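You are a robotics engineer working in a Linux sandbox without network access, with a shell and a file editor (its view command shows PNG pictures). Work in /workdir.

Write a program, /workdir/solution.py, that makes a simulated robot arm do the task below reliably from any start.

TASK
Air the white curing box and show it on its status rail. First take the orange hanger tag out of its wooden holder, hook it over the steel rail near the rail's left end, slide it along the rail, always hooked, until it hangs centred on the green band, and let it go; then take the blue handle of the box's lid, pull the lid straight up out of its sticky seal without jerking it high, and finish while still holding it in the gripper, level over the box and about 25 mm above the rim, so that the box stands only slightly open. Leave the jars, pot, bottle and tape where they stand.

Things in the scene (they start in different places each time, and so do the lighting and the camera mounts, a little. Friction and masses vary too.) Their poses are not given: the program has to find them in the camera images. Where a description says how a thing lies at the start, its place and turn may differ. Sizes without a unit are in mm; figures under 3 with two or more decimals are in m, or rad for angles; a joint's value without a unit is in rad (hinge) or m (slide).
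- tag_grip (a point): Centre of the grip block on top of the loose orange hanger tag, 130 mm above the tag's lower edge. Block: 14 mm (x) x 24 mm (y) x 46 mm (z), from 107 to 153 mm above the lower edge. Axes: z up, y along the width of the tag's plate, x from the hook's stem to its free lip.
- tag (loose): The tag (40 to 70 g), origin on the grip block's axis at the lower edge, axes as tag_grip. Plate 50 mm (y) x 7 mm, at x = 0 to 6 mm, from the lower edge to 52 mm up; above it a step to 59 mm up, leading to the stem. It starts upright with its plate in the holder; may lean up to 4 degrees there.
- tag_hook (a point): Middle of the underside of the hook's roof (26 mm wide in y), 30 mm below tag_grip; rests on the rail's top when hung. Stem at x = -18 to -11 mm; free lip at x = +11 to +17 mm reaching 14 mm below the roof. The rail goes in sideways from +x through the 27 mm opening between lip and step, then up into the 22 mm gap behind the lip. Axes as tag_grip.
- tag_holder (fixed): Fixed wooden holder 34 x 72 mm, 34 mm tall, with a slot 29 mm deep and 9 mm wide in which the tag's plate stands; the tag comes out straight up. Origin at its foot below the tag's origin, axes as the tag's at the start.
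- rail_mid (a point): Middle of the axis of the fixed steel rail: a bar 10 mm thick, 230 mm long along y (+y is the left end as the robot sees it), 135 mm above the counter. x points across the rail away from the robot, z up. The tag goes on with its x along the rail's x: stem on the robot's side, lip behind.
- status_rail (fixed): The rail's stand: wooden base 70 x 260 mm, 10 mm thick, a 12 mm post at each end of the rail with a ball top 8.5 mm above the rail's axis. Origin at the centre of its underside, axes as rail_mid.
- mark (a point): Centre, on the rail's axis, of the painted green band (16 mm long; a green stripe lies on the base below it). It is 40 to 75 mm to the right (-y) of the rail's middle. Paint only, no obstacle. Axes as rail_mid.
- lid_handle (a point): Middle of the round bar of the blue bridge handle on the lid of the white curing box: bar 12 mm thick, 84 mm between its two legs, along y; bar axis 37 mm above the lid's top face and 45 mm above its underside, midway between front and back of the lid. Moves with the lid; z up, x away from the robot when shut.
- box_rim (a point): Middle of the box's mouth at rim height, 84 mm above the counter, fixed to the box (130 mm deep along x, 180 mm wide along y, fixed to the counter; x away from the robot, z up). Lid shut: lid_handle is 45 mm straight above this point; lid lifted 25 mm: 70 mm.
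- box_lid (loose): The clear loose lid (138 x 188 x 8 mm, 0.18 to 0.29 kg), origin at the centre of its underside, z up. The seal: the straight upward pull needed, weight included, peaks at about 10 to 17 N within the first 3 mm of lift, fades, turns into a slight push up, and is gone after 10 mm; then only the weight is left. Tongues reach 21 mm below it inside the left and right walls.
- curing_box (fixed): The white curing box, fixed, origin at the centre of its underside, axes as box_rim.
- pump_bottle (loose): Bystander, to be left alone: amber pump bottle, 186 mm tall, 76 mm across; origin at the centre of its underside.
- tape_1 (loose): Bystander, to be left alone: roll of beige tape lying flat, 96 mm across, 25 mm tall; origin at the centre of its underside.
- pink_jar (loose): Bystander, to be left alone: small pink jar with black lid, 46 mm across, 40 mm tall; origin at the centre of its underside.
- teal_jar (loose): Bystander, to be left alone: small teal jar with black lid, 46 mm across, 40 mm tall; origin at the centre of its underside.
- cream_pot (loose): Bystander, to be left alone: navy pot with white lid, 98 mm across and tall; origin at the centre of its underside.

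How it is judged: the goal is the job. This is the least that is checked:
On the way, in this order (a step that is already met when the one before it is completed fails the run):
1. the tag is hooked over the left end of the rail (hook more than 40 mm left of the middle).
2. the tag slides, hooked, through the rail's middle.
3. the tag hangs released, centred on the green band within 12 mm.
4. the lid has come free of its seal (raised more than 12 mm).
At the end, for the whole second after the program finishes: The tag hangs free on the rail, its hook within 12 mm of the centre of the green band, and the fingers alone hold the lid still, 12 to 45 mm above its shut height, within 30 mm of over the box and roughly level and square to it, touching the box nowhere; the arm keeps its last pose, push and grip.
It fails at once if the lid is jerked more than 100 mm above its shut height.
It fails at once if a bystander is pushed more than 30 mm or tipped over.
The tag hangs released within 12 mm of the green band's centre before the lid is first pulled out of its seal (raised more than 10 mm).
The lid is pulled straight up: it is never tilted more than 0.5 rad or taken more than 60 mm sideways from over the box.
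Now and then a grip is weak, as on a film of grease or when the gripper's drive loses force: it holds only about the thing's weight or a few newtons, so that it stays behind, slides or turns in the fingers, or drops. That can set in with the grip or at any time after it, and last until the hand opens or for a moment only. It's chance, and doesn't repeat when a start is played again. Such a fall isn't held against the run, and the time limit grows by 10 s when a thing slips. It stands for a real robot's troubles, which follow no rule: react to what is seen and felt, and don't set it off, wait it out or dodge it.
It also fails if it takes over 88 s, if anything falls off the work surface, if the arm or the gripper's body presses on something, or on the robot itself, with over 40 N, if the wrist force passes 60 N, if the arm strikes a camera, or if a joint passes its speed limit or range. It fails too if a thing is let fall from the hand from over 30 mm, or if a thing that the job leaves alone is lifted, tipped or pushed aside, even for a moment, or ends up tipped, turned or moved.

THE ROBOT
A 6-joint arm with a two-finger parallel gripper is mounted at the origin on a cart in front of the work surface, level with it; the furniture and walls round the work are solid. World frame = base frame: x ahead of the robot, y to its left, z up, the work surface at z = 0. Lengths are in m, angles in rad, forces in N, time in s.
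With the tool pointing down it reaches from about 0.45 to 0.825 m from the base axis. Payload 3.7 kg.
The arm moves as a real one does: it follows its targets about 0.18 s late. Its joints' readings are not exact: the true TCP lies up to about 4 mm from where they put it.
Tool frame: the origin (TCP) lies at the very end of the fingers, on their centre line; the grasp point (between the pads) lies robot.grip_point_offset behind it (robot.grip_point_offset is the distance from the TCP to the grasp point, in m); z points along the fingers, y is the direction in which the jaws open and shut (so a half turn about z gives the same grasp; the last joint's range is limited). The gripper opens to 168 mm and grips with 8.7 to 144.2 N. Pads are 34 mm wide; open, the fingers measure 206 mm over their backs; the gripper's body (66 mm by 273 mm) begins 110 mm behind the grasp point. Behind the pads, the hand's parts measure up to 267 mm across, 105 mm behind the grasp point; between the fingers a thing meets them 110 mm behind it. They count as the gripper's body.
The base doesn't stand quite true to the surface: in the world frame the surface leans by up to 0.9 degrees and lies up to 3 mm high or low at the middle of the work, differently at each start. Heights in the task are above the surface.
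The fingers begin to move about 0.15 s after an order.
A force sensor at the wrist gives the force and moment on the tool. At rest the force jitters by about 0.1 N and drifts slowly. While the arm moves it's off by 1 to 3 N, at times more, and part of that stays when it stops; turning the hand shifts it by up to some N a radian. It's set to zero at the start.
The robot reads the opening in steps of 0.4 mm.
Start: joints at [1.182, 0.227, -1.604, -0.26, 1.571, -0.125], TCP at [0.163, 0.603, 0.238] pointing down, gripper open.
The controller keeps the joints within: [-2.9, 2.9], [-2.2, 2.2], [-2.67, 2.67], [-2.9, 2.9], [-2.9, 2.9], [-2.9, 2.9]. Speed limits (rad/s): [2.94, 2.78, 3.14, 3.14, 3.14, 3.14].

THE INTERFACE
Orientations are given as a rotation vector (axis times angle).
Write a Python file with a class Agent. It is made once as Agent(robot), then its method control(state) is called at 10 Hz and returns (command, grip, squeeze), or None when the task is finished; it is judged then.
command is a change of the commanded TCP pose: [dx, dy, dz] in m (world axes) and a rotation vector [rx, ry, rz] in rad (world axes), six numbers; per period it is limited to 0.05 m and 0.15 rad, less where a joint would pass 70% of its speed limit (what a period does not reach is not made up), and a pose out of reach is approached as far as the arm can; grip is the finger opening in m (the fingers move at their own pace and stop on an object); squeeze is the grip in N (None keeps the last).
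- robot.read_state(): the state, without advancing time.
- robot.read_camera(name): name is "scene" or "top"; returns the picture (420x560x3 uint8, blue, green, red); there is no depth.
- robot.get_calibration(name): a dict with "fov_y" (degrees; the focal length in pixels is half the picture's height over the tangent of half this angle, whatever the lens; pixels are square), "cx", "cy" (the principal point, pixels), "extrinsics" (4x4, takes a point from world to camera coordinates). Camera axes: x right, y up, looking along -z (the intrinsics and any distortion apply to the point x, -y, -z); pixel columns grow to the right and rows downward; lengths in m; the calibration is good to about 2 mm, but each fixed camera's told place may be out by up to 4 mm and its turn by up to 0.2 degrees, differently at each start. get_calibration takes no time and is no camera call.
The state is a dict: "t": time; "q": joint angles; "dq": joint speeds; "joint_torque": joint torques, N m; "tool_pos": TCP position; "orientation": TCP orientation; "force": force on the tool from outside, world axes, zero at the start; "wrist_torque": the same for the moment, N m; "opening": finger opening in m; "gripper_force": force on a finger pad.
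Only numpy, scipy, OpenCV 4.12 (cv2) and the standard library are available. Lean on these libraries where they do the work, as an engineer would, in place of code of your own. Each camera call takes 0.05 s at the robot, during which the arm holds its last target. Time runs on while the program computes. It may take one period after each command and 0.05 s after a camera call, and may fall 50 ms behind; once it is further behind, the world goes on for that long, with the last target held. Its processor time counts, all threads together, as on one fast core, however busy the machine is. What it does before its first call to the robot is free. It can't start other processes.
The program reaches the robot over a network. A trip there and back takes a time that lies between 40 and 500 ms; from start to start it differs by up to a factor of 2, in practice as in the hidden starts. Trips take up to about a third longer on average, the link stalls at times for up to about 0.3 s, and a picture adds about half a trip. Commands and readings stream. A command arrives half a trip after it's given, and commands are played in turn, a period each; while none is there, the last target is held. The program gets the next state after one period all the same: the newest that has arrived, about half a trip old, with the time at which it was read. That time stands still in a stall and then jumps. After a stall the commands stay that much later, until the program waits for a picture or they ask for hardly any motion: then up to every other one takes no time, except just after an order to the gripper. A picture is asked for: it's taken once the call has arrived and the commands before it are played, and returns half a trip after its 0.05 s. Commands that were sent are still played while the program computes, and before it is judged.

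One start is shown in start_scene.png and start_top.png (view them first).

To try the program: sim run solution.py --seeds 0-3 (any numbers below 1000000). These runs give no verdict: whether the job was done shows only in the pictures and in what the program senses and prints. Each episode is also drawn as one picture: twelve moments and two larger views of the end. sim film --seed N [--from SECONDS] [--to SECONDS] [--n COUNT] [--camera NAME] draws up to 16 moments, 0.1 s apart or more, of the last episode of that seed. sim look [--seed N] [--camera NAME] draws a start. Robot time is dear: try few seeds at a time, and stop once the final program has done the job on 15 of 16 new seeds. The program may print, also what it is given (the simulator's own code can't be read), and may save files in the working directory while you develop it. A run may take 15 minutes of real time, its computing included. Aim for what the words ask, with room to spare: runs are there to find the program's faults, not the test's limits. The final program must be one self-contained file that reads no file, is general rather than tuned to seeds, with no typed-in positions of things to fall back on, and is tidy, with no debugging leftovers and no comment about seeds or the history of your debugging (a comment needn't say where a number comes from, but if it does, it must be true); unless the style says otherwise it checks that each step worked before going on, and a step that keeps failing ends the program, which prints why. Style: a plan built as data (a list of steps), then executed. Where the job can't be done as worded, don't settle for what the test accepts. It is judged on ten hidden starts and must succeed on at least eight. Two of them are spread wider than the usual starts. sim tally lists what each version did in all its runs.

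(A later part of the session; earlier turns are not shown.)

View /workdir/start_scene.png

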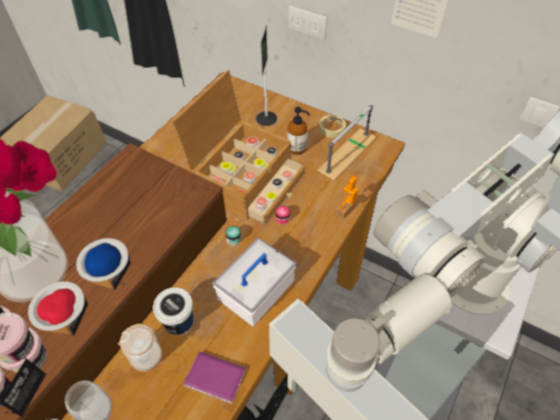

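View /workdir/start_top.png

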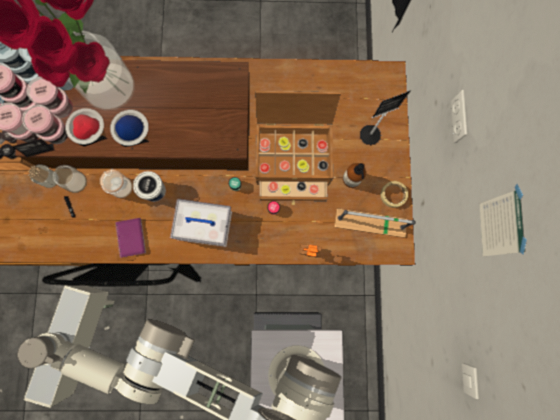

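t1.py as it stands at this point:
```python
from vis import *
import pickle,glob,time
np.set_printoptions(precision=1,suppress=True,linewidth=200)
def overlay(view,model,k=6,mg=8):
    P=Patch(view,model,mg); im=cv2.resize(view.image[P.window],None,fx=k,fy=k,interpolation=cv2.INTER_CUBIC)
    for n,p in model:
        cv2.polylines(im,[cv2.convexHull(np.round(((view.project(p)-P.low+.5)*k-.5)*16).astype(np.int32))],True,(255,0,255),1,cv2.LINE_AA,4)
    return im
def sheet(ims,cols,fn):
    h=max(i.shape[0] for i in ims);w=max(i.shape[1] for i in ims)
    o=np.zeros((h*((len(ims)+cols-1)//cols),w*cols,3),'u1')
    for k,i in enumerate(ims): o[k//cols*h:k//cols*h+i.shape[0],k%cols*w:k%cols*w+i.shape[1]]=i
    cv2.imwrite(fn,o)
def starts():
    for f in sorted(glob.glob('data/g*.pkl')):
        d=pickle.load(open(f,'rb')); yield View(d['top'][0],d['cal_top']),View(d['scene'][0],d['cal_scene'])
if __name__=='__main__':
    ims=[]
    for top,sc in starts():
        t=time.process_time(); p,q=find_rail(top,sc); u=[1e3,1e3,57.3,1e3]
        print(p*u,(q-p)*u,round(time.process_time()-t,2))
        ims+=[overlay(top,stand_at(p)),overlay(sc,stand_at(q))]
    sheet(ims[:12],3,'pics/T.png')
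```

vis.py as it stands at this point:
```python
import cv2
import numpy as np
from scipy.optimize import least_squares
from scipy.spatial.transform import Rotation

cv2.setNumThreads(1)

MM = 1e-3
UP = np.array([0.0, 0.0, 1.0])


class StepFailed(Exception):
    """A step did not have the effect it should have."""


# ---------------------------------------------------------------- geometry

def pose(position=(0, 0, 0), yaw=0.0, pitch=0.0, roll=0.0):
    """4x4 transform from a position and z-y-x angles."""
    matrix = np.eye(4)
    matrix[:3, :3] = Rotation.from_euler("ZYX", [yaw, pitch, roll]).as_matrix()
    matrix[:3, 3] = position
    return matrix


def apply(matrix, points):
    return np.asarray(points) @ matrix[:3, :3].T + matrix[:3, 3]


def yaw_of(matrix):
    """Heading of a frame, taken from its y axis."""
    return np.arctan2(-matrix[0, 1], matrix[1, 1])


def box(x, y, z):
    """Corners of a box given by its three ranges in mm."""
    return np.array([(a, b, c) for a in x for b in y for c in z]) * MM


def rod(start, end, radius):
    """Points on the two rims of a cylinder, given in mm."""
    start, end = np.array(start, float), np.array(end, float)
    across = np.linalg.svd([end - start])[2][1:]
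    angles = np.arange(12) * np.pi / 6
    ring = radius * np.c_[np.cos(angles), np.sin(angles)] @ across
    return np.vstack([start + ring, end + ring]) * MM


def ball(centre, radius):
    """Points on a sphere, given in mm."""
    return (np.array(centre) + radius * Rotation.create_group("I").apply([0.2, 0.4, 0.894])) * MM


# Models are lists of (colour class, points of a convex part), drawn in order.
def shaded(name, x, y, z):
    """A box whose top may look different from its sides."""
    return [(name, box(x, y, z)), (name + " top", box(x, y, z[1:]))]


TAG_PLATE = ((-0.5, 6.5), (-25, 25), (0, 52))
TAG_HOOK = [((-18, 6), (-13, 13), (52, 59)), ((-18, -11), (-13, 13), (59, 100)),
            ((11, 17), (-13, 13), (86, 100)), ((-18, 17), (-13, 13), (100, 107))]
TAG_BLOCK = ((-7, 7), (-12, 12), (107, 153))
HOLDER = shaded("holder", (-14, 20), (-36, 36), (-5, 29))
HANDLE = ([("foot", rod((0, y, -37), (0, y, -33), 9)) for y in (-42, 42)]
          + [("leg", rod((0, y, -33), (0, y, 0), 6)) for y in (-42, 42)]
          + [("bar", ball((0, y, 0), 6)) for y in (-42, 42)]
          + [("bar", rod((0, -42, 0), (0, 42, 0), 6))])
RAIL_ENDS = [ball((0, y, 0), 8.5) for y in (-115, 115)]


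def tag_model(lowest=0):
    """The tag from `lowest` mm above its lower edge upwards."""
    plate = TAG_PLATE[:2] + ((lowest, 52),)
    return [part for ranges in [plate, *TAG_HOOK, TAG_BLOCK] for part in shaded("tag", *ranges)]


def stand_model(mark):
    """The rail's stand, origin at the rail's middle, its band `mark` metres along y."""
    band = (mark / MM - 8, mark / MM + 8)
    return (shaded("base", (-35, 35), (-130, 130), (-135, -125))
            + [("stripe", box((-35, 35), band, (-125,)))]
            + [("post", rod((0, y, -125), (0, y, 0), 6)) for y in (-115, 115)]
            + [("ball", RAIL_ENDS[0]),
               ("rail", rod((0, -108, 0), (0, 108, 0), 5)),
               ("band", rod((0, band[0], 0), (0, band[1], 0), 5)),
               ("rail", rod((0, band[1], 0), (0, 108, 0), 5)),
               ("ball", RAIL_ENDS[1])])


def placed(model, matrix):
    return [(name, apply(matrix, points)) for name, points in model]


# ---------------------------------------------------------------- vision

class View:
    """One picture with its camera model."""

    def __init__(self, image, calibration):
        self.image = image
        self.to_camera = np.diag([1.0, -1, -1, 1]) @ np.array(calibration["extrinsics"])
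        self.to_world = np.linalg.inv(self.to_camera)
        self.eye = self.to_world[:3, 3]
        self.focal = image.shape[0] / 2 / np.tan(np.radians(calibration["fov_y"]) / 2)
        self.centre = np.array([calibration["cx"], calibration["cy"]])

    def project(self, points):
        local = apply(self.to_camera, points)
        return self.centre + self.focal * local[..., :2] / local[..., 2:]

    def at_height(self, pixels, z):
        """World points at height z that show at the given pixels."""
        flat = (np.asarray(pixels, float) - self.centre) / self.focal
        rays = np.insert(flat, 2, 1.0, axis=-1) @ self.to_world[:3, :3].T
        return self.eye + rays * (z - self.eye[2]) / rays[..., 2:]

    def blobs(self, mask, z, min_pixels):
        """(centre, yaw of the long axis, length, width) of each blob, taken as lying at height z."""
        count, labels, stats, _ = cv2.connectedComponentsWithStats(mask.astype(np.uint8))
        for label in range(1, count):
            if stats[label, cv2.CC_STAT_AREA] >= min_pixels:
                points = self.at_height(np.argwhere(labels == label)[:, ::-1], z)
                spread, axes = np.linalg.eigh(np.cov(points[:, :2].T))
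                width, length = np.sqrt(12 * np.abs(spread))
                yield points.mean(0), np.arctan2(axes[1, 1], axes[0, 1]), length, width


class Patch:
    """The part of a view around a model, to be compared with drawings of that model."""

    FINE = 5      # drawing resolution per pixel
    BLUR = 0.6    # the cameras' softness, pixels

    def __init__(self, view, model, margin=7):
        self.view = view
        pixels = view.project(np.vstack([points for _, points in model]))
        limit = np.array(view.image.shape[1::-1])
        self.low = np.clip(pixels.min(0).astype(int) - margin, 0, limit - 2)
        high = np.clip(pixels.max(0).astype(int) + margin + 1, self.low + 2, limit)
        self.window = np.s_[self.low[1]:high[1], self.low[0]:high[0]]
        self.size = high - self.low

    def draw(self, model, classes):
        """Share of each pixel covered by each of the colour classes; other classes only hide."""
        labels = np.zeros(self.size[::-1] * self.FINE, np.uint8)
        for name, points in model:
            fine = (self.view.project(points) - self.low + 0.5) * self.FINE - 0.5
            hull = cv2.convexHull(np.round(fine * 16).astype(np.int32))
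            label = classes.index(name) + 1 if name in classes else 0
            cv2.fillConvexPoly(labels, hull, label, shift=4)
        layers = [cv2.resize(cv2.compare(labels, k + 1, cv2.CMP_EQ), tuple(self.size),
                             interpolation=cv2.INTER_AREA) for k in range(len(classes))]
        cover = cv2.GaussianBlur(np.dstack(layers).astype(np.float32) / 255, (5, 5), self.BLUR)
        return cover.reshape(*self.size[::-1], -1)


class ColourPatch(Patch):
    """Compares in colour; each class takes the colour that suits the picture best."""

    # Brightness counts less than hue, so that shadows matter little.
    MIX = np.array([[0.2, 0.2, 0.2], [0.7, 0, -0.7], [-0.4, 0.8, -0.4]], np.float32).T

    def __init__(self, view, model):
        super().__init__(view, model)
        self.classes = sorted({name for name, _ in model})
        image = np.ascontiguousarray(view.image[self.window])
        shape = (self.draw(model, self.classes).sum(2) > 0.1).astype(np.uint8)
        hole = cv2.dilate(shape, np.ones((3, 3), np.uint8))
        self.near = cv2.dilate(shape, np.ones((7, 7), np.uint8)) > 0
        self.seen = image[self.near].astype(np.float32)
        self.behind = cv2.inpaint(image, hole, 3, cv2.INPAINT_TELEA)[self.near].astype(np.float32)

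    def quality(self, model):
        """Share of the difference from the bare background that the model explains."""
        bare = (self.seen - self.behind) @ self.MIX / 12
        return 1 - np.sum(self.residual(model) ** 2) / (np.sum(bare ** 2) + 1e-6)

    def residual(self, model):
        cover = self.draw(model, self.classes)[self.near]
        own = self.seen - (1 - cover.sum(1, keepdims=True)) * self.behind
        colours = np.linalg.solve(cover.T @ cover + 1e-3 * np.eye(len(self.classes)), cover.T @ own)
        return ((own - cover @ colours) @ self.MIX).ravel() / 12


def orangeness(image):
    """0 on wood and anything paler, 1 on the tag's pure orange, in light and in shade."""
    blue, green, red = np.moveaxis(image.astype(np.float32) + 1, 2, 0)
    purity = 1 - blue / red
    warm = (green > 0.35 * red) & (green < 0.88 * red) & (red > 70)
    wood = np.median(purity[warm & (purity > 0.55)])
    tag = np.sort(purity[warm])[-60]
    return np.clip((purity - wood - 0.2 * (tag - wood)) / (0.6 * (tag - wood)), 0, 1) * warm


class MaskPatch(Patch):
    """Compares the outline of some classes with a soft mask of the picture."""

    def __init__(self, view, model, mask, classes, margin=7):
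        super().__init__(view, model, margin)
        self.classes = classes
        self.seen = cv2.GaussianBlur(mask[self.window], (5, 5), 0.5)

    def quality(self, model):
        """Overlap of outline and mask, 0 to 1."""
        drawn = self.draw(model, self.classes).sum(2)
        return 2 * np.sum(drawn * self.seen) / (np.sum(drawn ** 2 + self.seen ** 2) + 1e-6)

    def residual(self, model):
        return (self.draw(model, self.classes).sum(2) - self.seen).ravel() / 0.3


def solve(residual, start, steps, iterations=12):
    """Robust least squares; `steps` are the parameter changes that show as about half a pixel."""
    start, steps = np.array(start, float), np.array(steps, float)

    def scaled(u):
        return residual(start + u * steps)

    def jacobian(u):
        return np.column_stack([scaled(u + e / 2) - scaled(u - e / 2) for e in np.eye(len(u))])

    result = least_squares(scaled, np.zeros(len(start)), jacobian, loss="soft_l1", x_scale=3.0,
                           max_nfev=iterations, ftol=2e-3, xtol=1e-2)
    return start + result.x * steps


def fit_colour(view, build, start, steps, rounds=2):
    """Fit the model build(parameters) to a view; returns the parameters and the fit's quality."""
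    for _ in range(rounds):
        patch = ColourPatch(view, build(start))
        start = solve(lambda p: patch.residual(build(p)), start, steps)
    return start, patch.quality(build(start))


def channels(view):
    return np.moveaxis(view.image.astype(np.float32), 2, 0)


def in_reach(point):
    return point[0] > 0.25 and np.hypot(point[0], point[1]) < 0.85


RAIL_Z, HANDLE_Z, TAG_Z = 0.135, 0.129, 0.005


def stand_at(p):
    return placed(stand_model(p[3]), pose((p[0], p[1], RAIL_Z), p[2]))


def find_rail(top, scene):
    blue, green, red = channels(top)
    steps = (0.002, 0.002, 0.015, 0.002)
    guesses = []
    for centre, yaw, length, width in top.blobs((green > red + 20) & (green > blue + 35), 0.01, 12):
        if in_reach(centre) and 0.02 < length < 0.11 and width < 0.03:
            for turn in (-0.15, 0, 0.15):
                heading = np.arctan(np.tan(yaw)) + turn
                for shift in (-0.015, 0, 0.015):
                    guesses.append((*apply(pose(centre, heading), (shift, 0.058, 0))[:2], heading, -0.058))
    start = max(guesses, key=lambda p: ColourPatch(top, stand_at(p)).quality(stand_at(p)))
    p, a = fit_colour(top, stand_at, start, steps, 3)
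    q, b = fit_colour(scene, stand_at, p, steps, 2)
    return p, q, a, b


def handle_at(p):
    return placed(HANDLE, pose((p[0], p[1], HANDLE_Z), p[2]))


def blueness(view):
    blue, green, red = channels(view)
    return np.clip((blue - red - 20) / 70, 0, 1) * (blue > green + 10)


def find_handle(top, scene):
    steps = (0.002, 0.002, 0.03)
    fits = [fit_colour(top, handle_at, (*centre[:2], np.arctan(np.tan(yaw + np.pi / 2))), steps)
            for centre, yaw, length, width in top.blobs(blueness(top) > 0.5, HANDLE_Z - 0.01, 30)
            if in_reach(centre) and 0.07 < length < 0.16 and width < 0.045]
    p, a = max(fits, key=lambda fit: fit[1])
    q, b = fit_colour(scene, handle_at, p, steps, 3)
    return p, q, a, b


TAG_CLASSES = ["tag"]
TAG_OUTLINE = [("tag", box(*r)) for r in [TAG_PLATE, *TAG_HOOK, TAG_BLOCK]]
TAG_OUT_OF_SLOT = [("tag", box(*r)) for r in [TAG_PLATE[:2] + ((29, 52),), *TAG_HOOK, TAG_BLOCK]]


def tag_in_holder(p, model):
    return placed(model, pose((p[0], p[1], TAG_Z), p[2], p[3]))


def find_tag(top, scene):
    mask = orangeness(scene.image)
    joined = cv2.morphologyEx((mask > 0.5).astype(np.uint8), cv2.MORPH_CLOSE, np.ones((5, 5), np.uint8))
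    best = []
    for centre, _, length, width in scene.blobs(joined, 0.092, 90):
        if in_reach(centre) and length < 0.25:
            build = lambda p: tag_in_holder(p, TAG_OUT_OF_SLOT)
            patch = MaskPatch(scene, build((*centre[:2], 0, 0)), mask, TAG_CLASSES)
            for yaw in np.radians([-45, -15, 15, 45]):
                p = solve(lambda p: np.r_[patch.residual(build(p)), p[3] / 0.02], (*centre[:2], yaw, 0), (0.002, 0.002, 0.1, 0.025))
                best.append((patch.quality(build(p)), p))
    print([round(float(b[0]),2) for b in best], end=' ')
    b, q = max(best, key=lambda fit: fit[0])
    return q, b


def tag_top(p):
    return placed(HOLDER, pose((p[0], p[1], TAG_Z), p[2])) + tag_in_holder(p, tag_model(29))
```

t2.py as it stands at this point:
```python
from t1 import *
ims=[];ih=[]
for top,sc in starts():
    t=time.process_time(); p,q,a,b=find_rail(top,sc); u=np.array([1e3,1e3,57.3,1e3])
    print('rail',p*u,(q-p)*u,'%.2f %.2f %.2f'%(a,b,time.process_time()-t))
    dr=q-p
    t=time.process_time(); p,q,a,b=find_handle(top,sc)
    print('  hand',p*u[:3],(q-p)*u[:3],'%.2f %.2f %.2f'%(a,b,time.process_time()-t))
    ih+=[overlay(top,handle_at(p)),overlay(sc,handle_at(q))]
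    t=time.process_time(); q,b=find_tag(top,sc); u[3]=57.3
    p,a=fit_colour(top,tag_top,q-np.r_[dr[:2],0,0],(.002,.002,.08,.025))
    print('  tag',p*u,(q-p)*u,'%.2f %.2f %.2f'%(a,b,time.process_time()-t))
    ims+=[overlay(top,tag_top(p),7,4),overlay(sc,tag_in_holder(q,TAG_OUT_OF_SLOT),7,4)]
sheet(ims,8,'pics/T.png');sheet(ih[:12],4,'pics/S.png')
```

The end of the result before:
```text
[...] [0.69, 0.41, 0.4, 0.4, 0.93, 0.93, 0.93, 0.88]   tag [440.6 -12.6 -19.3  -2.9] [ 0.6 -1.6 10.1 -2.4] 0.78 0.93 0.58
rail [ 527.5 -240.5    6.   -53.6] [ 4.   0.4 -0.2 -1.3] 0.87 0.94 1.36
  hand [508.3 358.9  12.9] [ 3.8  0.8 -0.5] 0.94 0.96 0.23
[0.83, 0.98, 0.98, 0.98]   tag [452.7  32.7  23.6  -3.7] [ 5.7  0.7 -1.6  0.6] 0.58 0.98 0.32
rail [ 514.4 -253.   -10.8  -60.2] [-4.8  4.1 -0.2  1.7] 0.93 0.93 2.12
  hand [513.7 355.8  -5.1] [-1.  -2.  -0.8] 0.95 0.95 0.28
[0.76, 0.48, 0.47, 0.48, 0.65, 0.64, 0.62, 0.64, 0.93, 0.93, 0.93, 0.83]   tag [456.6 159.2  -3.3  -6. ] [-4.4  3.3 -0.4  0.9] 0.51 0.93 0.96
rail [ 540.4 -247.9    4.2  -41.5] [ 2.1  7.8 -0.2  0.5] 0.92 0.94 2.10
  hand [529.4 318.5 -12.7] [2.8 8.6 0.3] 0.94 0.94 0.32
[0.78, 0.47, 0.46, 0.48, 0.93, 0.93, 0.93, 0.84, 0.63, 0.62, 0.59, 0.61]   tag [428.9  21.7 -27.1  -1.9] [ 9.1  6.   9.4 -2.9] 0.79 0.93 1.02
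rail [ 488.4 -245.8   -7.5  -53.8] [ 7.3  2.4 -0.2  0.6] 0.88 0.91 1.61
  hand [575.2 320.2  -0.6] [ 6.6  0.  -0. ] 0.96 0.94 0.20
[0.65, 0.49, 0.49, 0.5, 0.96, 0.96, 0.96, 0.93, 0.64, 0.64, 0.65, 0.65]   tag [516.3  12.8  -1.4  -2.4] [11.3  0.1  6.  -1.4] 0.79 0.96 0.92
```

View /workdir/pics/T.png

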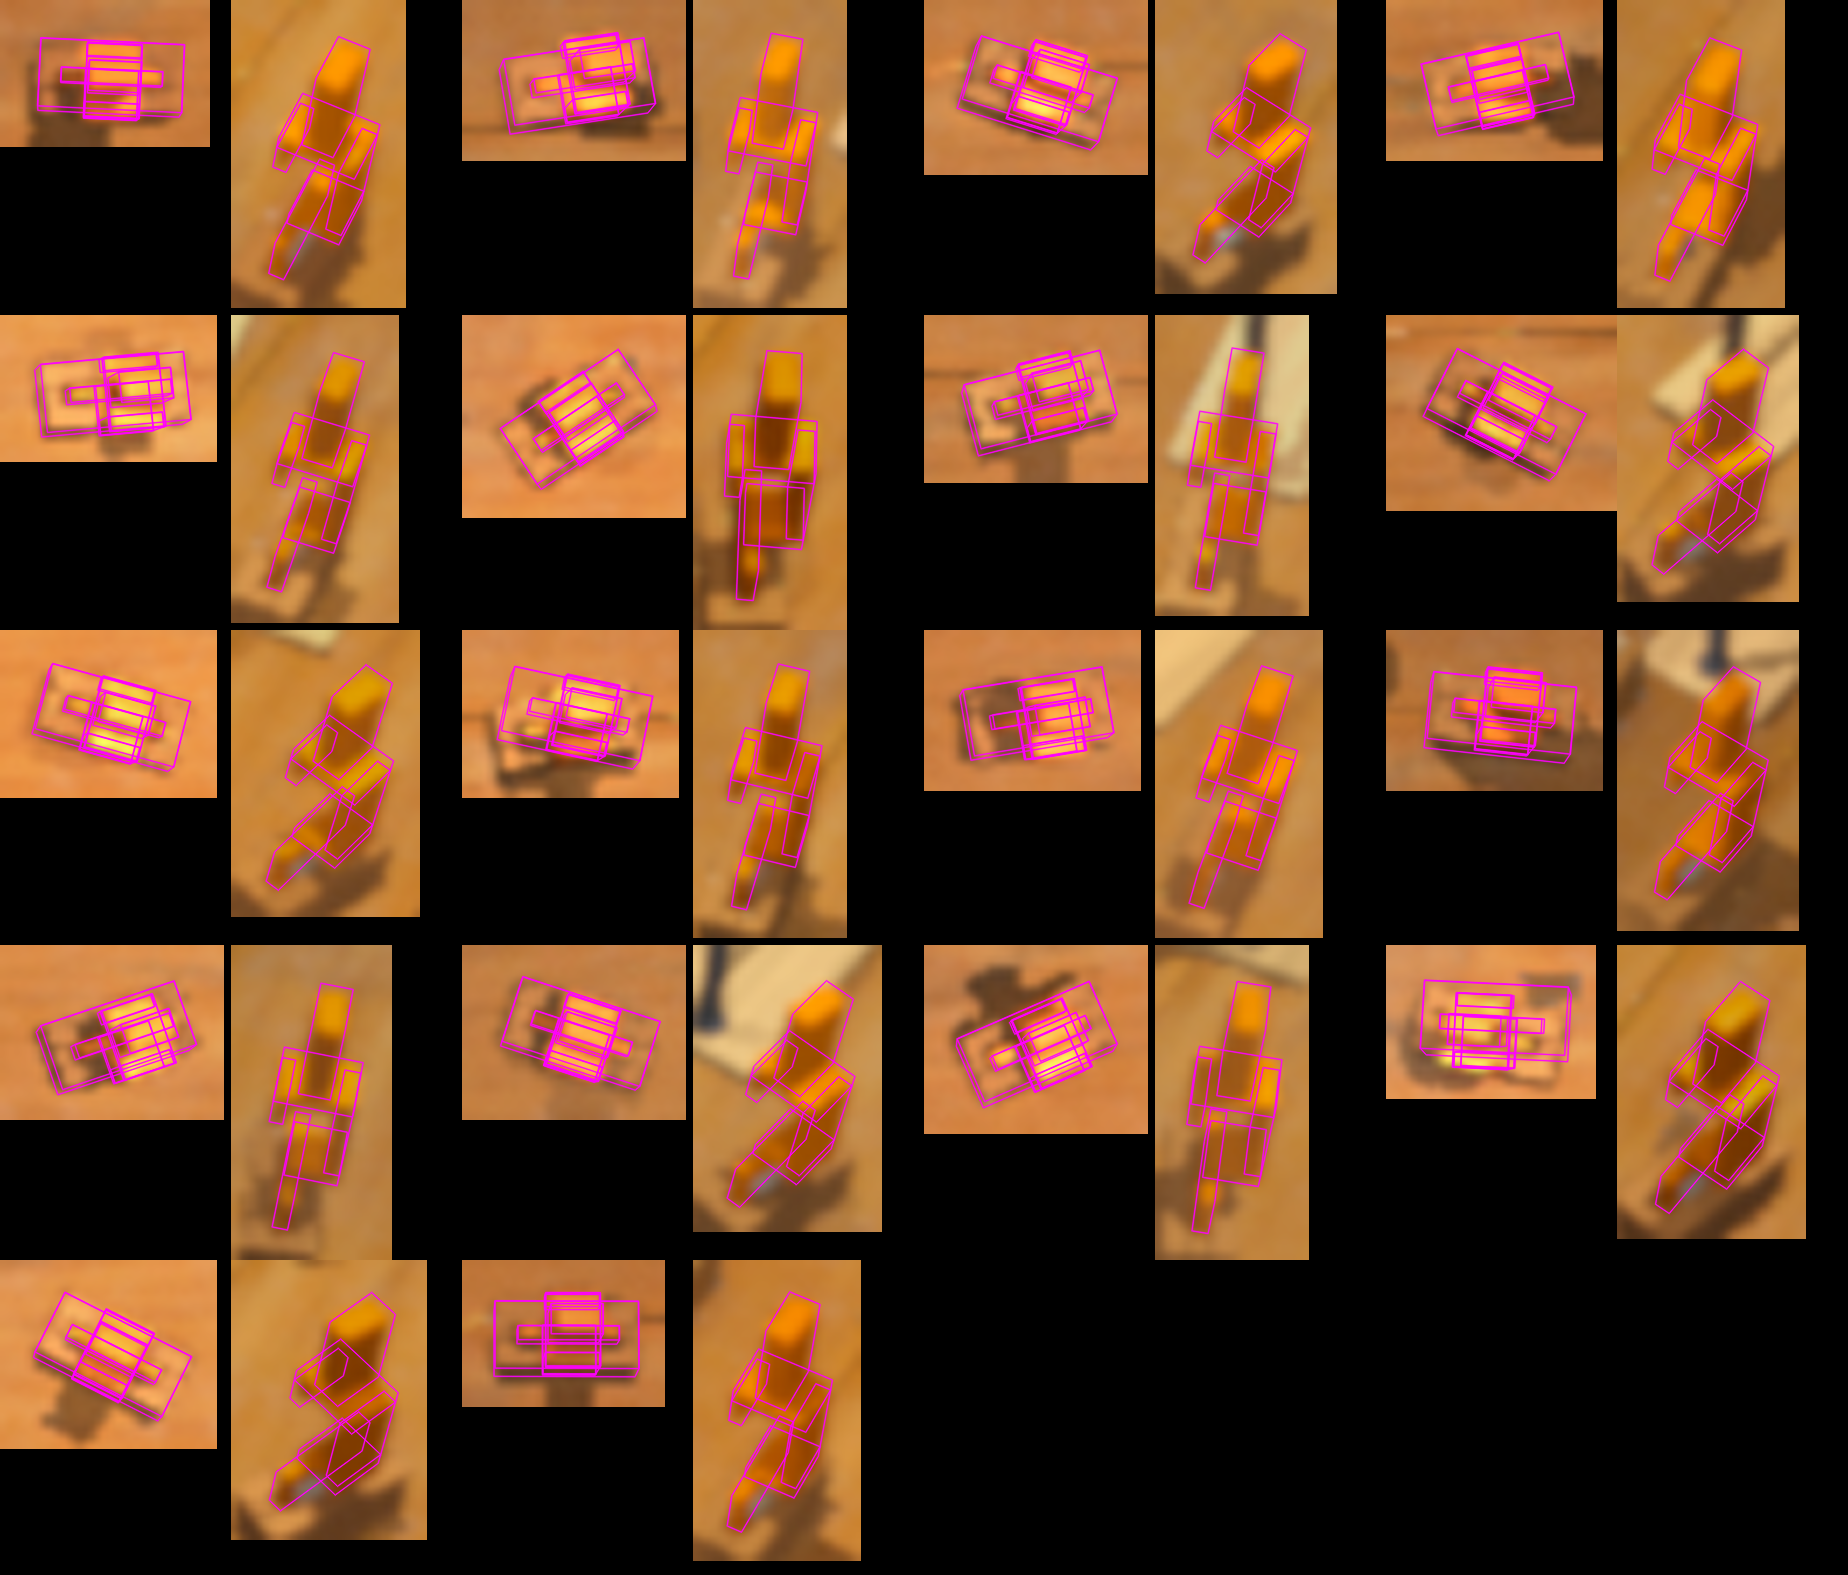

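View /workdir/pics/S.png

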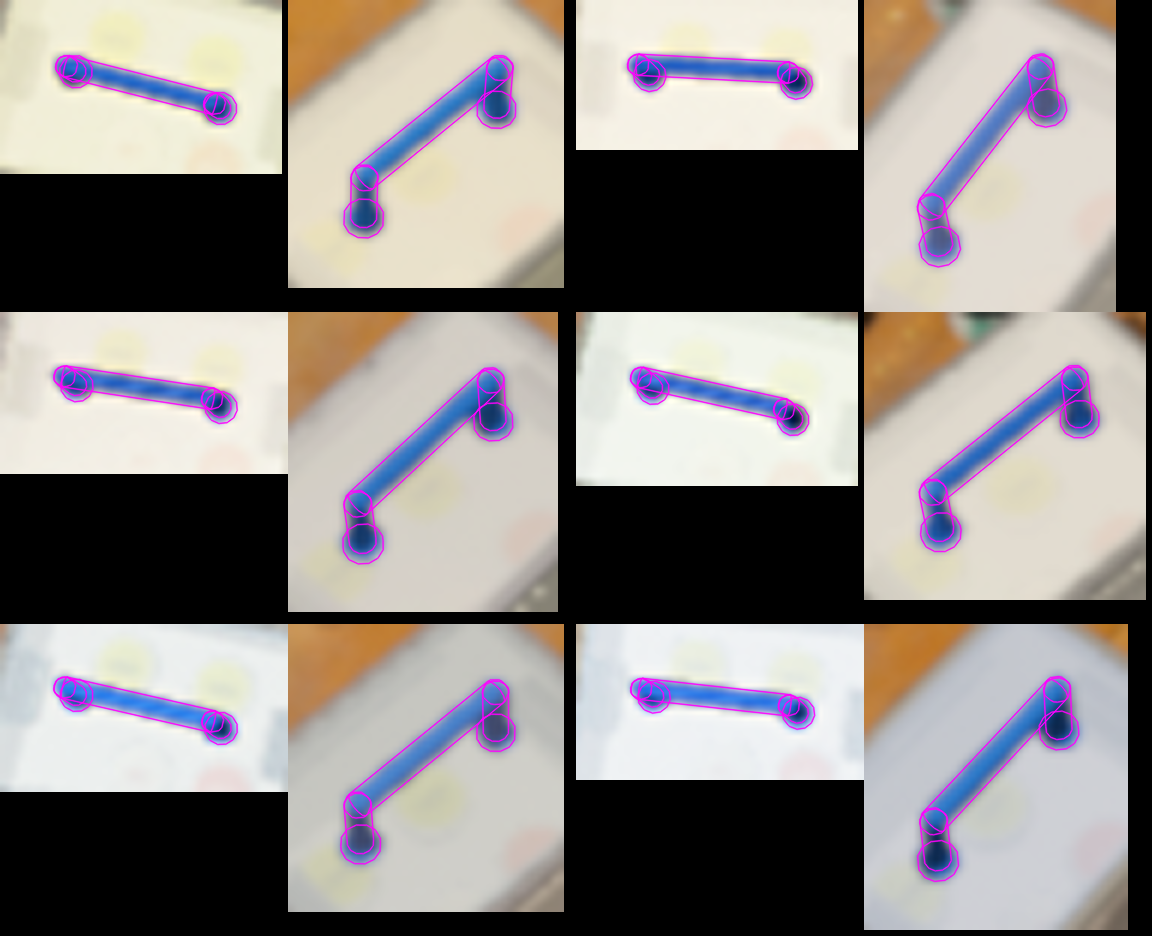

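```bash
cd /workdir; cat > t3.py <<'E'
from t1 import *
# estimate label size and part widths from all scene pictures
D=[]
for top,sc in starts():
    q,b=find_tag(top,sc); m=orangeness(sc.image); D.append([sc,q,MaskPatch(sc,tag_in_holder(q,TAG_OUT_OF_SLOT),m,['tag'])])
def model(s):
    ly,lz,ws,wstem,wl,g=s
    B=lambda x,y,z: box((x[0]-g,x[1]+g),(y[0]-g,y[1]+g),(z[0]-g,z[1]+g))
    return [('tag',B((0,6),(-25,25),(29,52))),('label',box((-.5,),(-ly,ly),(29,lz))),('tag',B((-18,6),(-ws,ws),(52,59))),('tag',B((-18,-11),(-wstem,wstem),(59,100))),('tag',B((11,17),(-wl,wl),(86,100))),('tag',B((-18,17),(-13,13),(100,107))),('tag',B(*TAG_BLOCK))]
s=np.array([18,45,13,13,13,0.])
print()
for it in range(4):
    M=model(s)
    for d in D: d[1]=solve(lambda p:np.r_[d[2].residual(tag_in_holder(p,M)),(p[3]+.047)/.01],d[1],(.002,.002,.1,.025))
    s=solve(lambda s:np.concatenate([d[2].residual(tag_in_holder(d[1],model(s))) for d in D]),s,(2,2,2,2,2,.6))
    print(s)
for d in D: print(d[1]*[1e3,1e3,57.3,57.3],round(d[2].quality(tag_in_holder(d[1],model(s))),3))
E
OMP_NUM_THREADS=1 python3 t3.py | tail -22
```

```text
[24.3 48.8 13.1 14.7  8.9 -1.1]
[24.  49.3 13.  13.9  9.5 -1.2]
[24.  49.3 13.  13.9  9.5 -1.2]
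[24.  49.3 13.  13.9  9.5 -1.2]
[461.8  60.4   0.9  -2. ] 0.989
[545.4 -59.7  10.1  -2.7] 0.986
[521.  -86.9 -13.4  -3.7] 0.989
[473.8  91.3   3.6  -1.5] 0.98
[459.9 -87.7   6.3  -2.4] 0.98
[458.8 142.4  31.4  -3.9] 0.962
[524.3 -28.8  18.2  -3.1] 0.961
[489.5 -46.5 -14.6  -4.3] 0.966
[432.8 -23.3 -12.4  -2.9] 0.985
[520.9 -41.9   9.7  -2.4] 0.988
[443.2 -50.1   8.5  -2.6] 0.986
[522.7 -10.9  -4.3  -2.7] 0.98
[435.8 -57.8  18.3  -3.2] 0.97
[438.6 -14.  -13.1  -3.8] 0.986
[459.2  34.2  26.1  -3.7] 0.974
[449.3 162.8  -9.   -3.5] 0.984
[434.5  28.9 -20.8  -2.8] 0.989
[525.4  13.2   0.4  -2.6] 0.992
```

```bash
cd /workdir; python3 - <<'E'
s=open('vis.py').read()
s=s[:s.index('def fit_colour')]
a=s.index('TAG_PLATE =');b=s.index('def stand_model')
s=s[:a]+'''TAG_UPPER = [((-18, 6), (-13, 13), (52, 59)),      # step
             ((-18, -11), (-13, 13), (59, 100)),   # stem
             ((11, 17), (-13, 13), (86, 100)),     # lip
             ((-18, 17), (-13, 13), (100, 107)),   # roof
             ((-7, 7), (-12, 12), (107, 153))]     # grip block
HOLDER = shaded("holder", (-14, 20), (-36, 36), (-5, 29))
HANDLE = ([("foot", rod((0, y, -37), (0, y, -33), 9)) for y in (-42, 42)]
          + [("leg", rod((0, y, -33), (0, y, 0), 6)) for y in (-42, 42)]
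          + [("bar", ball((0, y, 0), 6)) for y in (-42, 42)]
          + [("bar", rod((0, -42, 0), (0, 42, 0), 6))])
RAIL_ENDS = [ball((0, y, 0), 8.5) for y in (-115, 115)]
TAG_FROM_ABOVE = [part for ranges in [((0, 6), (-25, 25), (29, 52)), *TAG_UPPER]
                  for part in shaded("tag", *ranges)]


def tag_outline(lowest=0, label_x=0):
    """The tag from `lowest` mm upwards, as the orange mask shows it: slimmer, and with a white label."""
    def slim(ranges):
        return box(*[(low + 0.8, high - 0.8) for low, high in ranges])

    return ([("tag", slim(((-0.5, 6.5), (-25, 25), (lowest, 53)))),
             ("label", box((label_x,), (-23, 23), (max(lowest, 4), 48)))]
            + [("tag", slim(ranges)) for ranges in TAG_UPPER])


'''+s[b:]
s=s.replace('''    def __init__(self, image, calibration):
        self.image = image
        self.to_camera = np.diag([1.0, -1, -1, 1]) @ np.array(calibration["extrinsics"])
''','''    def __init__(self, image, calibration, correction=np.eye(4)):
        self.image, self.calibration = image, calibration
        self.to_camera = correction @ np.diag([1.0, -1, -1, 1]) @ np.array(calibration["extrinsics"])
''')
s+='''def fit_colour(view, build, start, steps, rounds=2):
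    """Fit the model build(parameters) to a view; returns the parameters and the fit's quality."""
    for _ in range(rounds):
        patch = ColourPatch(view, build(start))
        start = solve(lambda p: patch.residual(build(p)), start, steps, 8)
    return start, patch.quality(build(start))


def channels(view):
    return np.moveaxis(view.image.astype(np.float32), 2, 0)


def in_reach(point):
    return point[0] > 0.25 and np.hypot(point[0], point[1]) < 0.85


RAIL_Z, HANDLE_Z, TAG_Z = 0.135, 0.129, 0.005


def stand_at(p):
    return placed(stand_model(p[3]), pose((p[0], p[1], RAIL_Z), p[2]))


def guess_rail(top):
    """(x, y, yaw, mark) of the brightest base-sized rectangle that has a green stripe on it."""
    blue, green, red = channels(top)
    lead = green - np.maximum(red, blue)
    stripes = [blob[0] for blob in top.blobs((lead > 20) & (blue - red < lead), 0.01, 8) if in_reach(blob[0])]
    if not stripes:
        raise StepFailed("the green stripe is not in the picture")
    along, across = np.linspace(-120, 120, 25), np.linspace(-28, 28, 8)

    def frame(x, y):
        return np.array([(side * x, a, 0) for side in (-1, 1) for a in along]
                        + [(a, side * y, 0) for side in (-1, 1) for a in across] * 2) * MM

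    inside, outside = frame(29, 124), frame(41, 136)
    shifts = np.array([(x, y, 0) for x in range(-28, 29, 4) for y in range(30, 87, 4)]) * MM
    best = (-np.inf, None)
    for stripe in stripes:
        for yaw in np.radians(np.arange(-45, 46, 3)):
            turned = pose(stripe, yaw)
            pixels = [top.project(apply(turned, shifts[:, None] + ring)).astype(np.float32)
                      for ring in (inside, outside)]
            inner, outer = [cv2.remap(green, p, None, cv2.INTER_LINEAR) for p in pixels]
            scores = np.clip(inner - outer, -40, 40).mean(1)
            k = scores.argmax()
            if scores[k] > best[0]:
                best = (scores[k], (*apply(turned, shifts[k])[:2], yaw, -shifts[k, 1]))
    return best[1]


def find_rail(top, scene):
    """(x, y, yaw, mark) of the rail as each of the two cameras sees it."""
    steps = (0.002, 0.002, 0.015, 0.002)
    from_top, quality = fit_colour(top, stand_at, guess_rail(top), steps, 1)
    from_scene, _ = fit_colour(scene, lambda p: stand_at((*p, from_top[3])), from_top[:3], steps[:3])
    if quality < 0.6:
        raise StepFailed("nothing in the picture looks like the rail")
    return from_top, from_scene


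def blueness(view):
    blue, green, red = channels(view)
    return np.clip((blue - red - 20) / 70, 0, 1) * (blue > green + 10)


def find_handle(top, scene, z=HANDLE_Z):
    """(x, y, yaw) of the lid's handle as each of the two cameras sees it."""
    def build(p):
        return placed(HANDLE, pose((p[0], p[1], z), p[2]))

    steps = (0.002, 0.002, 0.03)
    fits = [fit_colour(top, build, (*centre[:2], np.arctan(np.tan(yaw + np.pi / 2))), steps)
            for centre, yaw, length, width in top.blobs(blueness(top) > 0.5, z - 0.01, 30)
            if in_reach(centre) and 0.07 < length < 0.16 and width < 0.045]
    from_top, quality = max(fits, key=lambda fit: fit[1], default=(None, 0))
    if quality < 0.6:
        raise StepFailed("nothing in the picture looks like the lid's handle")
    return from_top, fit_colour(scene, build, from_top, steps, 3)[0]


def reconcile(views, sightings):
    """Adjust both camera mounts and the counter's plane, within their tolerances, so that the views agree.

    sightings[k][c] is landmark k as camera c places it, at its nominal height. Returns a correction
    for each camera, the counter's height as a function of place, and the landmarks.
    """
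    sightings = np.array(sightings)
    nominal = sightings.mean(1)
    middle = nominal[:, :2].mean(0)
    spread = np.r_[([0.0025] * 3 + [np.radians(0.1)] * 3) * 2, 0.002, [np.radians(0.45)] * 2]

    def unpack(u):
        p = u[:15] * spread
        corrections = [pose(p[k:k + 3], *p[k + 3:k + 6]) for k in (0, 6)]

        def counter(point):
            return p[12] + (np.asarray(point)[..., :2] - middle) @ p[13:15]

        points = nominal + np.c_[u[15:].reshape(-1, 2) * MM, counter(nominal)]
        return corrections, counter, points

    def residual(u):
        corrections, _, points = unpack(u)
        errors = [View(view.image, view.calibration, fix).project(points) - view.project(sightings[:, c])
                  for c, (view, fix) in enumerate(zip(views, corrections))]
        return np.r_[u[:15], np.ravel(errors) / 0.25]

    return unpack(least_squares(residual, np.zeros(15 + 2 * len(nominal)), diff_step=None, max_nfev=6).x)


def find_standing_tag(top, scene, counter):
    """Pose of the tag as it would stand bolt upright in its holder."""
    outline = tag_outline(29)
    mask = orangeness(scene.image)
    joined = cv2.morphologyEx((mask > 0.5).astype(np.uint8), cv2.MORPH_CLOSE, np.ones((5, 5), np.uint8))
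    steps = (0.002, 0.002, 0.1, 0.025)

    def frame(p, lean=1.0):
        return pose((p[0], p[1], TAG_Z + counter(p)), p[2], lean * p[3])

    def side_error(patch, p):
        return np.r_[patch.residual(placed(outline, frame(p))), (p[3] + 0.047) / 0.015]

    fits = []
    for centre, _, length, _ in scene.blobs(joined, 0.092, 90):
        if in_reach(centre) and length < 0.25:
            starts = [(*centre[:2], yaw, -0.047) for yaw in np.radians([-45, -10, 25, 60])]
            patch = MaskPatch(scene, placed(outline, frame(starts[1])), mask, ["tag"])
            for start in starts:
                p = solve(lambda p: side_error(patch, p), start, steps, 8)
                fits.append((patch.quality(placed(outline, frame(p))), p, patch))
    quality, p, patch = max(fits, key=lambda fit: fit[0], default=(0, None, None))
    if quality < 0.8:
        raise StepFailed("nothing in the picture looks like the tag in its holder")

    def from_above(p):
        return placed(HOLDER, frame(p, 0)) + placed(TAG_FROM_ABOVE, frame(p))

    above = ColourPatch(top, from_above(p))
    q = solve(lambda p: np.r_[side_error(patch, p), 1.5*above.residual(from_above(p))], p, steps)
    print(np.r_[p,q]*([1e3,1e3,57.3,57.3]*2),round(quality,2),round(above.quality(from_above(q)),2))
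    return frame(q, 0)
'''
open('vis.py','w').write(s)
E
cat > t2.py <<'E'
from t1 import *
ims=[];ih=[]
for top,sc in starts():
    t=time.process_time(); p,q=find_rail(top,sc); u=np.array([1e3,1e3,57.3,1e3])
    h,g=find_handle(top,sc)
    fix,counter,pts=reconcile([top,sc],[[(*p[:2],RAIL_Z),(*q[:2],RAIL_Z)],[(*h[:2],HANDLE_Z),(*g[:2],HANDLE_Z)]])
    print('rail',p*u,(q-p[:3])*u[:3],(g-h)*u[:3],pts.ravel()*1e3,'%.2f'%(time.process_time()-t))
    top,sc=[View(v.image,v.calibration,f) for v,f in zip((top,sc),fix)]
    T=find_standing_tag(top,sc,counter); print('      ',time.process_time()-t)
    ims+=[overlay(top,placed(HOLDER,T),7,5)]
sheet(ims,6,'pics/T.png')
E
OMP_NUM_THREADS=1 python3 t2.py
```

View /workdir/pics/T.png

```text
rail [ 615.1 -281.7    0.2  -69.1] [4.8 1.2 0. ] [ 5.  -0.1  0.4] [ 617.6 -281.7  134.3  464.3  271.3  129.8] 2.02
[459.3  60.2   2.7  -2.1 458.   61.4   0.6  -1.7] 0.99 0.73
       2.706097315
rail [ 528.4 -281.6    0.6  -60.7] [-9.9  3.9 -0.1] [-8.3 -0.7  0.3] [ 524.4 -282.1  133.2  571.5  334.7  130.3] 2.07
[550.5 -62.   10.9  -2.8 550.4 -61.6  10.   -2.5] 0.98 0.82
       2.269974121
rail [ 447.3 -258.6    8.6  -81.8] [2.4 5.2 0.5] [3.3 5.8 0.1] [ 448.7 -256.   135.1  523.6  345.1  128.2] 1.17
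[520.2 -89.6 -11.6  -3.9 517.6 -88.6 -18.   -2.7] 0.98 0.79
       1.574806917
rail [ 474.4 -262.6    1.5  -60.4] [-5.6 14.4 -0. ] [-5.3  6.3  0.6] [ 473.  -260.2  131.8  577.6  329.2  130.6] 1.40
[476.9  84.4   4.5  -1.5 478.4  86.4   7.7  -3. ] 0.99 0.63
       1.852940715999999
rail [ 580.8 -216.7    9.1  -60.6] [ 8.6 -5.6  0.1] [ 4.4 -2.   0.4] [ 583.6 -217.3  136.7  518.3  332.3  128. ] 1.16
[455.5 -84.2   8.2  -2.3 453.5 -83.1   4.7  -1.6] 0.97 0.74
       1.3649493059999998
rail [ 453.4 -230.8    3.3  -60.4] [6.5 1.1 0.3] [ 5.2 -0.8  0.4] [ 456.6 -231.   134.2  503.3  348.2  130. ] 1.50
[454.6 141.5  29.9  -3.2 455.1 142.   31.9  -3.5] 0.97 0.52
       2.0124937579999997
rail [ 557.4 -220.9    7.8  -50.2] [ 4.  -0.6 -0.3] [ 4.5 -1.1  0.1] [ 559.4 -221.2  134.6  492.6  377.3  129.7] 1.16
[521.9 -28.3  18.8  -2.9 520.2 -28.2  16.6  -1.8] 0.94 0.71
       1.4006761140000012
rail [ 511.5 -258.1   -9.2  -57.2] [-7.6  4.7 -0.3] [-4.4  1.  -0.4] [ 508.9 -258.   133.4  471.7  225.3  130.1] 1.65
[492.3 -49.2 -16.8  -4.1 488.7 -50.2 -27.5  -2.6] 0.95 0.77
       2.08635374
rail [ 535.2 -282.5    5.8  -60.1] [ 8.6 -3.1  0. ] [6.4 0.  0.2] [ 538.6 -282.3  136.2  488.7  343.3  128.2] 1.46
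[428.9 -21.4 -10.6  -3.1 427.2 -20.8 -17.3  -2.5] 0.98 0.81
       1.9149535650000011
rail [ 491.5 -276.1   -0.4  -75.3] [-6.1  2.8  0.2] [-7.5  3.6  0.5] [ 488.5 -275.   135.4  504.3  177.7  127.8] 1.67
[524.3 -44.3  11.   -2.4 522.7 -44.4   9.6  -1.5] 0.99 0.64
       2.8534817709999984
rail [ 537.2 -258.5   -4.9  -54.2] [ 0.4 -0.6 -0.3] [ 1.  -2.4 -0. ] [ 537.7 -259.5  134.1  482.6  379.4  130.2] 1.61
[442.8 -49.7   9.8  -2.5 443.4 -49.    6.5  -2.8] 0.98 0.62
       2.133126444000002
rail [ 578.8 -258.4   -3.   -53.3] [ 2.6  0.4 -0. ] [1.9 4.7 0.7] [ 579.5 -256.4  136.7  561.   285.3  126.9] 1.24
[521.8 -12.2  -3.2  -2.9 521.6 -11.3  -4.9  -2.9] 0.98 0.84
       1.988565769000001
rail [ 584.9 -271.2  -11.5  -72.2] [ 2.2 -9.4  0.2] [-0.3 -2.8  0.5] [ 584.4 -272.3  137.8  578.9  361.6  127. ] 1.75
[434.  -53.1  17.   -2.8 432.9 -51.9  19.5  -2.6] 0.97 0.76
       3.107150848
rail [ 504.3 -207.3   -4.9  -73.6] [-3.1 -1.5 -0.3] [-3.5 -1.1  0.1] [ 502.7 -207.9  135.3  538.1  270.2  128.8] 1.25
[441.  -13.1 -10.9  -4.4 438.  -13.2 -18.3  -2.6] 0.98 0.81
       1.7427754479999997
rail [ 527.4 -240.5    6.   -53.6] [ 4.2 -0.4 -0.2] [ 3.8  0.8 -0.5] [ 529.3 -240.1  135.4  510.3  359.5  128.7] 1.34
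[456.5  33.8  24.3  -3.2 455.5  33.5  25.4  -3.2] 0.98 0.46
       1.633882218
rail [ 514.5 -253.   -10.8  -60.2] [-4.9  5.3 -0.2] [-1.  -2.  -0.8] [ 513.7 -253.8  131.7  512.9  354.4  132.2] 1.34
[451.1 162.3  -7.   -3.7 448.1 161.3 -13.6  -2.4] 0.97 0.57
       1.9285201399999998
rail [ 540.5 -248.3    4.1  -41. ] [ 2.1  8.2 -0.1] [2.8 8.6 0.3] [ 541.9 -244.6  135.1  531.7  322.8  127.8] 1.38
[433.8  24.3 -21.4  -3.  431.   25.4 -26.9  -1.9] 0.98 0.79
       1.9640891259999975
rail [ 488.4 -245.9   -7.5  -53.6] [ 7.4  2.4 -0.1] [ 6.6  0.  -0. ] [ 492.2 -245.8  134.   578.1  320.   130.2] 1.50
[521.9  11.8   0.7  -2.6 520.1  12.6  -1.9  -2.3] 0.99 0.79
       2.1808498070000013
```

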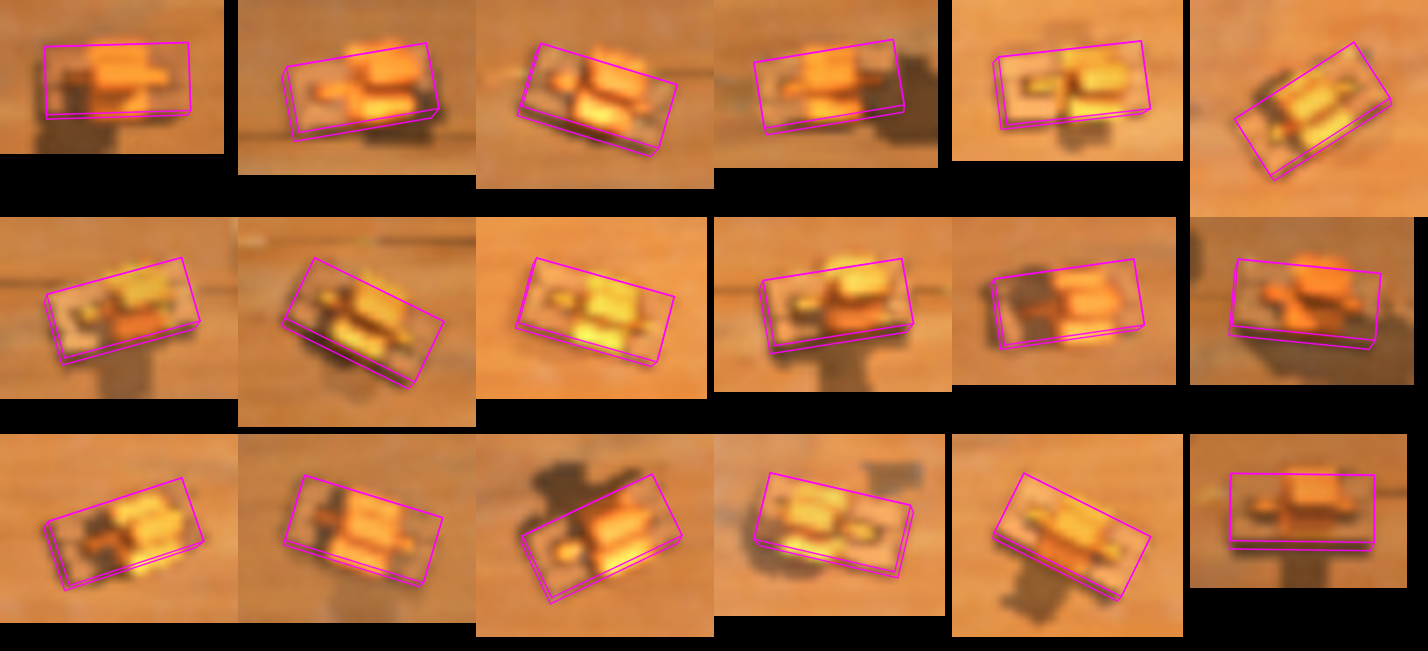

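```bash
cd /workdir; python3 - <<'E'
s=open('vis.py').read()
s=s.replace('''                best = (scores[k], (*apply(turned, shifts[k])[:2], yaw, -shifts[k, 1]))
    return best[1]
''','''                best = (scores[k], pose(apply(turned, shifts[k]), yaw))
    base = best[1]
    marks = np.arange(-95, -20, 2)
    grid = np.array([[(x, y + dy, 0) for x in across for dy in (-5, 0, 5)] for y in marks]) * MM
    greenness = cv2.remap(np.maximum(lead, 0), top.project(apply(base, grid)).astype(np.float32), None,
                          cv2.INTER_LINEAR)
    return (*base[:2, 3], yaw_of(base), marks[greenness.mean(1).argmax()] * MM)
''')
s=s.replace("    print(np.r_[p,q]*([1e3,1e3,57.3,57.3]*2),round(quality,2),round(above.quality(from_above(q)),2))\n","")
open('vis.py','w').write(s)
E
OMP_NUM_THREADS=1 python3 t2.py | grep rail | cut -c1-36 | paste - - -
cat vis.py - > probe.py <<'E'

import pickle,os
def down(yaw):
    return Rotation.from_matrix(np.array([[-np.sin(yaw),np.cos(yaw),0],[np.cos(yaw),np.sin(yaw),0],[0,0,-1]]))
class Agent:
    def __init__(s,robot):
        s.r=robot; s.log=[]; s.pics=[]; s.grip=.06; s.sq=12; s.g=s.run(); s.tag=''
    def control(s,st):
        s.st=st
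        c=next(s.g,None)
        if c is None:
            pickle.dump((s.log,s.pics,s.info),open(f'data/p{os.getpid()}.pkl','wb')); return None
        s.log.append((s.tag,st,s.p.copy(),s.grip))
        return c,s.grip,s.sq
    def pic(s,n):
        im=s.r.read_camera(n); s.pics.append((s.tag,n,im,s.r.get_calibration(n),s.p.copy(),s.R.as_rotvec())); return View(im,s.r.get_calibration(n))
    def hold(s,n):
        for _ in range(n): yield np.zeros(6)
    def move(s,p,yaw,T):
        p0,R0=s.p,s.R; w=(down(yaw)*R0.inv()).as_rotvec(); n=int(T*10); last=0
        for k in range(1,n+1):
            u=k/n; u=u*u*(3-2*u) if T<3 else u
            s.p=p0+(p-p0)*u; s.R=Rotation.from_rotvec(w*u)*R0
            yield np.r_[(p-p0)*(u-last),w*(u-last)]; last=u
    def run(s):
        s.p=s.st['tool_pos'].copy(); s.R=Rotation.from_rotvec(s.st['orientation'])
        top,sc=s.pic('top'),s.pic('scene')
        p,q=find_rail(top,sc); h,g=find_handle(top,sc)
        fix,counter,pts=reconcile([top,sc],[[(*p[:2],RAIL_Z),(*q[:2],RAIL_Z)],[(*h[:2],HANDLE_Z),(*g[:2],HANDLE_Z)]])
        top,sc=[View(v.image,v.calibration,f) for v,f in zip((top,sc),fix)]
        T=find_standing_tag(top,sc,counter); R=pose(pts[0],p[2]); H=pose(pts[1],h[2])
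        s.info=dict(fix=fix,T=T,R=R,H=H,mark=p[3])
        def go(tag,F,v,t,wait=8,pic=False):
            s.tag=tag
            yield from s.move(apply(F,np.array(v)*MM),yaw_of(F),t); yield from s.hold(wait)
            if pic: s.pic('scene'); s.pic('top')
        yield from s.move(np.array([.45,.35,.25]),0,1.5)
        yield from go('above',T,(0,0,200),1.8,0)
        yield from go('down',T,(0,0,118),1,pic=True)
        s.tag='close'; s.grip=0; yield from s.hold(20); s.pic('scene')
        yield from go('lift',T,(0,0,118+60),1,pic=True)
        yield from go('lift2',T,(0,0,118+160),1,0)
        yield from go('over',R,(-45,68,118+25),1.5,0)
        yield from go('pre',R,(-45,68,118-72.5),1,pic=True)
        yield from go('in',R,(0,68,118-72.5),1.5,pic=True)
        yield from go('lower',R,(0,68,118-91),1.2)
        yield from go('touch',R,(0,68,118-100),3,pic=True)
        yield from go('raise',R,(0,68,118-94),.5)
        yield from go('slide',R,(0,p[3]*1e3,118-94),2.5,pic=True)
        s.tag='open'; s.grip=.06; yield from s.hold(12)
        yield from go('up',R,(0,p[3]*1e3,100),1,pic=True)
        yield from go('tolid',H,(0,0,90),2.5,pic=True)
        yield from go('down',H,(0,0,-13),1,pic=True)
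        s.tag='close'; s.grip=0; yield from s.hold(20)
        s.tag='sq'; s.sq=50; yield from s.hold(10); s.pic('scene')
        yield from go('pull',H,(0,0,13),3,pic=True)
E
sim run probe.py --seeds 0; ls data pics
```

```text
rail [ 615.1 -281.9    0.1  -68.9] [	rail [ 528.4 -281.6    0.7  -60.6] [	rail [ 447.2 -258.8    8.6  -46.7] [
rail [ 474.4 -262.5    1.5  -60.5] [	rail [ 580.8 -216.8    9.1  -60.5] [	rail [ 453.3 -230.8    3.3  -60.5] [
rail [ 557.4 -220.9    7.8  -50.2] [	rail [ 511.5 -258.1   -9.2  -57.2] [	rail [ 535.1 -282.4    5.8  -60.1] [
rail [ 491.5 -276.1   -0.4  -75.4] [	rail [ 537.2 -258.4   -4.9  -54.3] [	rail [ 578.8 -258.5   -3.   -53.2] [
rail [ 584.9 -271.2  -11.5  -72.2] [	rail [ 504.3 -207.3   -4.9  -73.5] [	rail [ 527.5 -240.6    6.   -53.5] [
rail [ 514.4 -253.   -10.8  -60.2] [	rail [ 540.5 -248.1    4.2  -41.2] [	rail [ 488.5 -245.8   -7.6  -53.8] [
seed 0: ran (49.39 s, 1.16 s of it while the program computed)
  peaks (forces smoothed over 0.04 s; joint_speed as a share of its limit): {'wrist_N': 29.68, 'joint_speed': 0.29}
seed 0 drawn, picture: /workdir/pics/film_19_0.png
1 run
data:
g000_913.pkl
g001_910.pkl
g002_993.pkl
g003_994.pkl
g004_996.pkl
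g005_999.pkl
g006_1028.pkl
g007_1031.pkl
g008_1034.pkl
g009_1037.pkl
g010_1055.pkl
g011_1063.pkl
g012_1071.pkl
g013_1074.pkl
g014_1082.pkl
g015_1095.pkl
g016_1103.pkl
g017_1106.pkl
p1267.pkl

pics:
S.png
T.png
film_19_0.png
look_1.png
v0.png
v1.png
```

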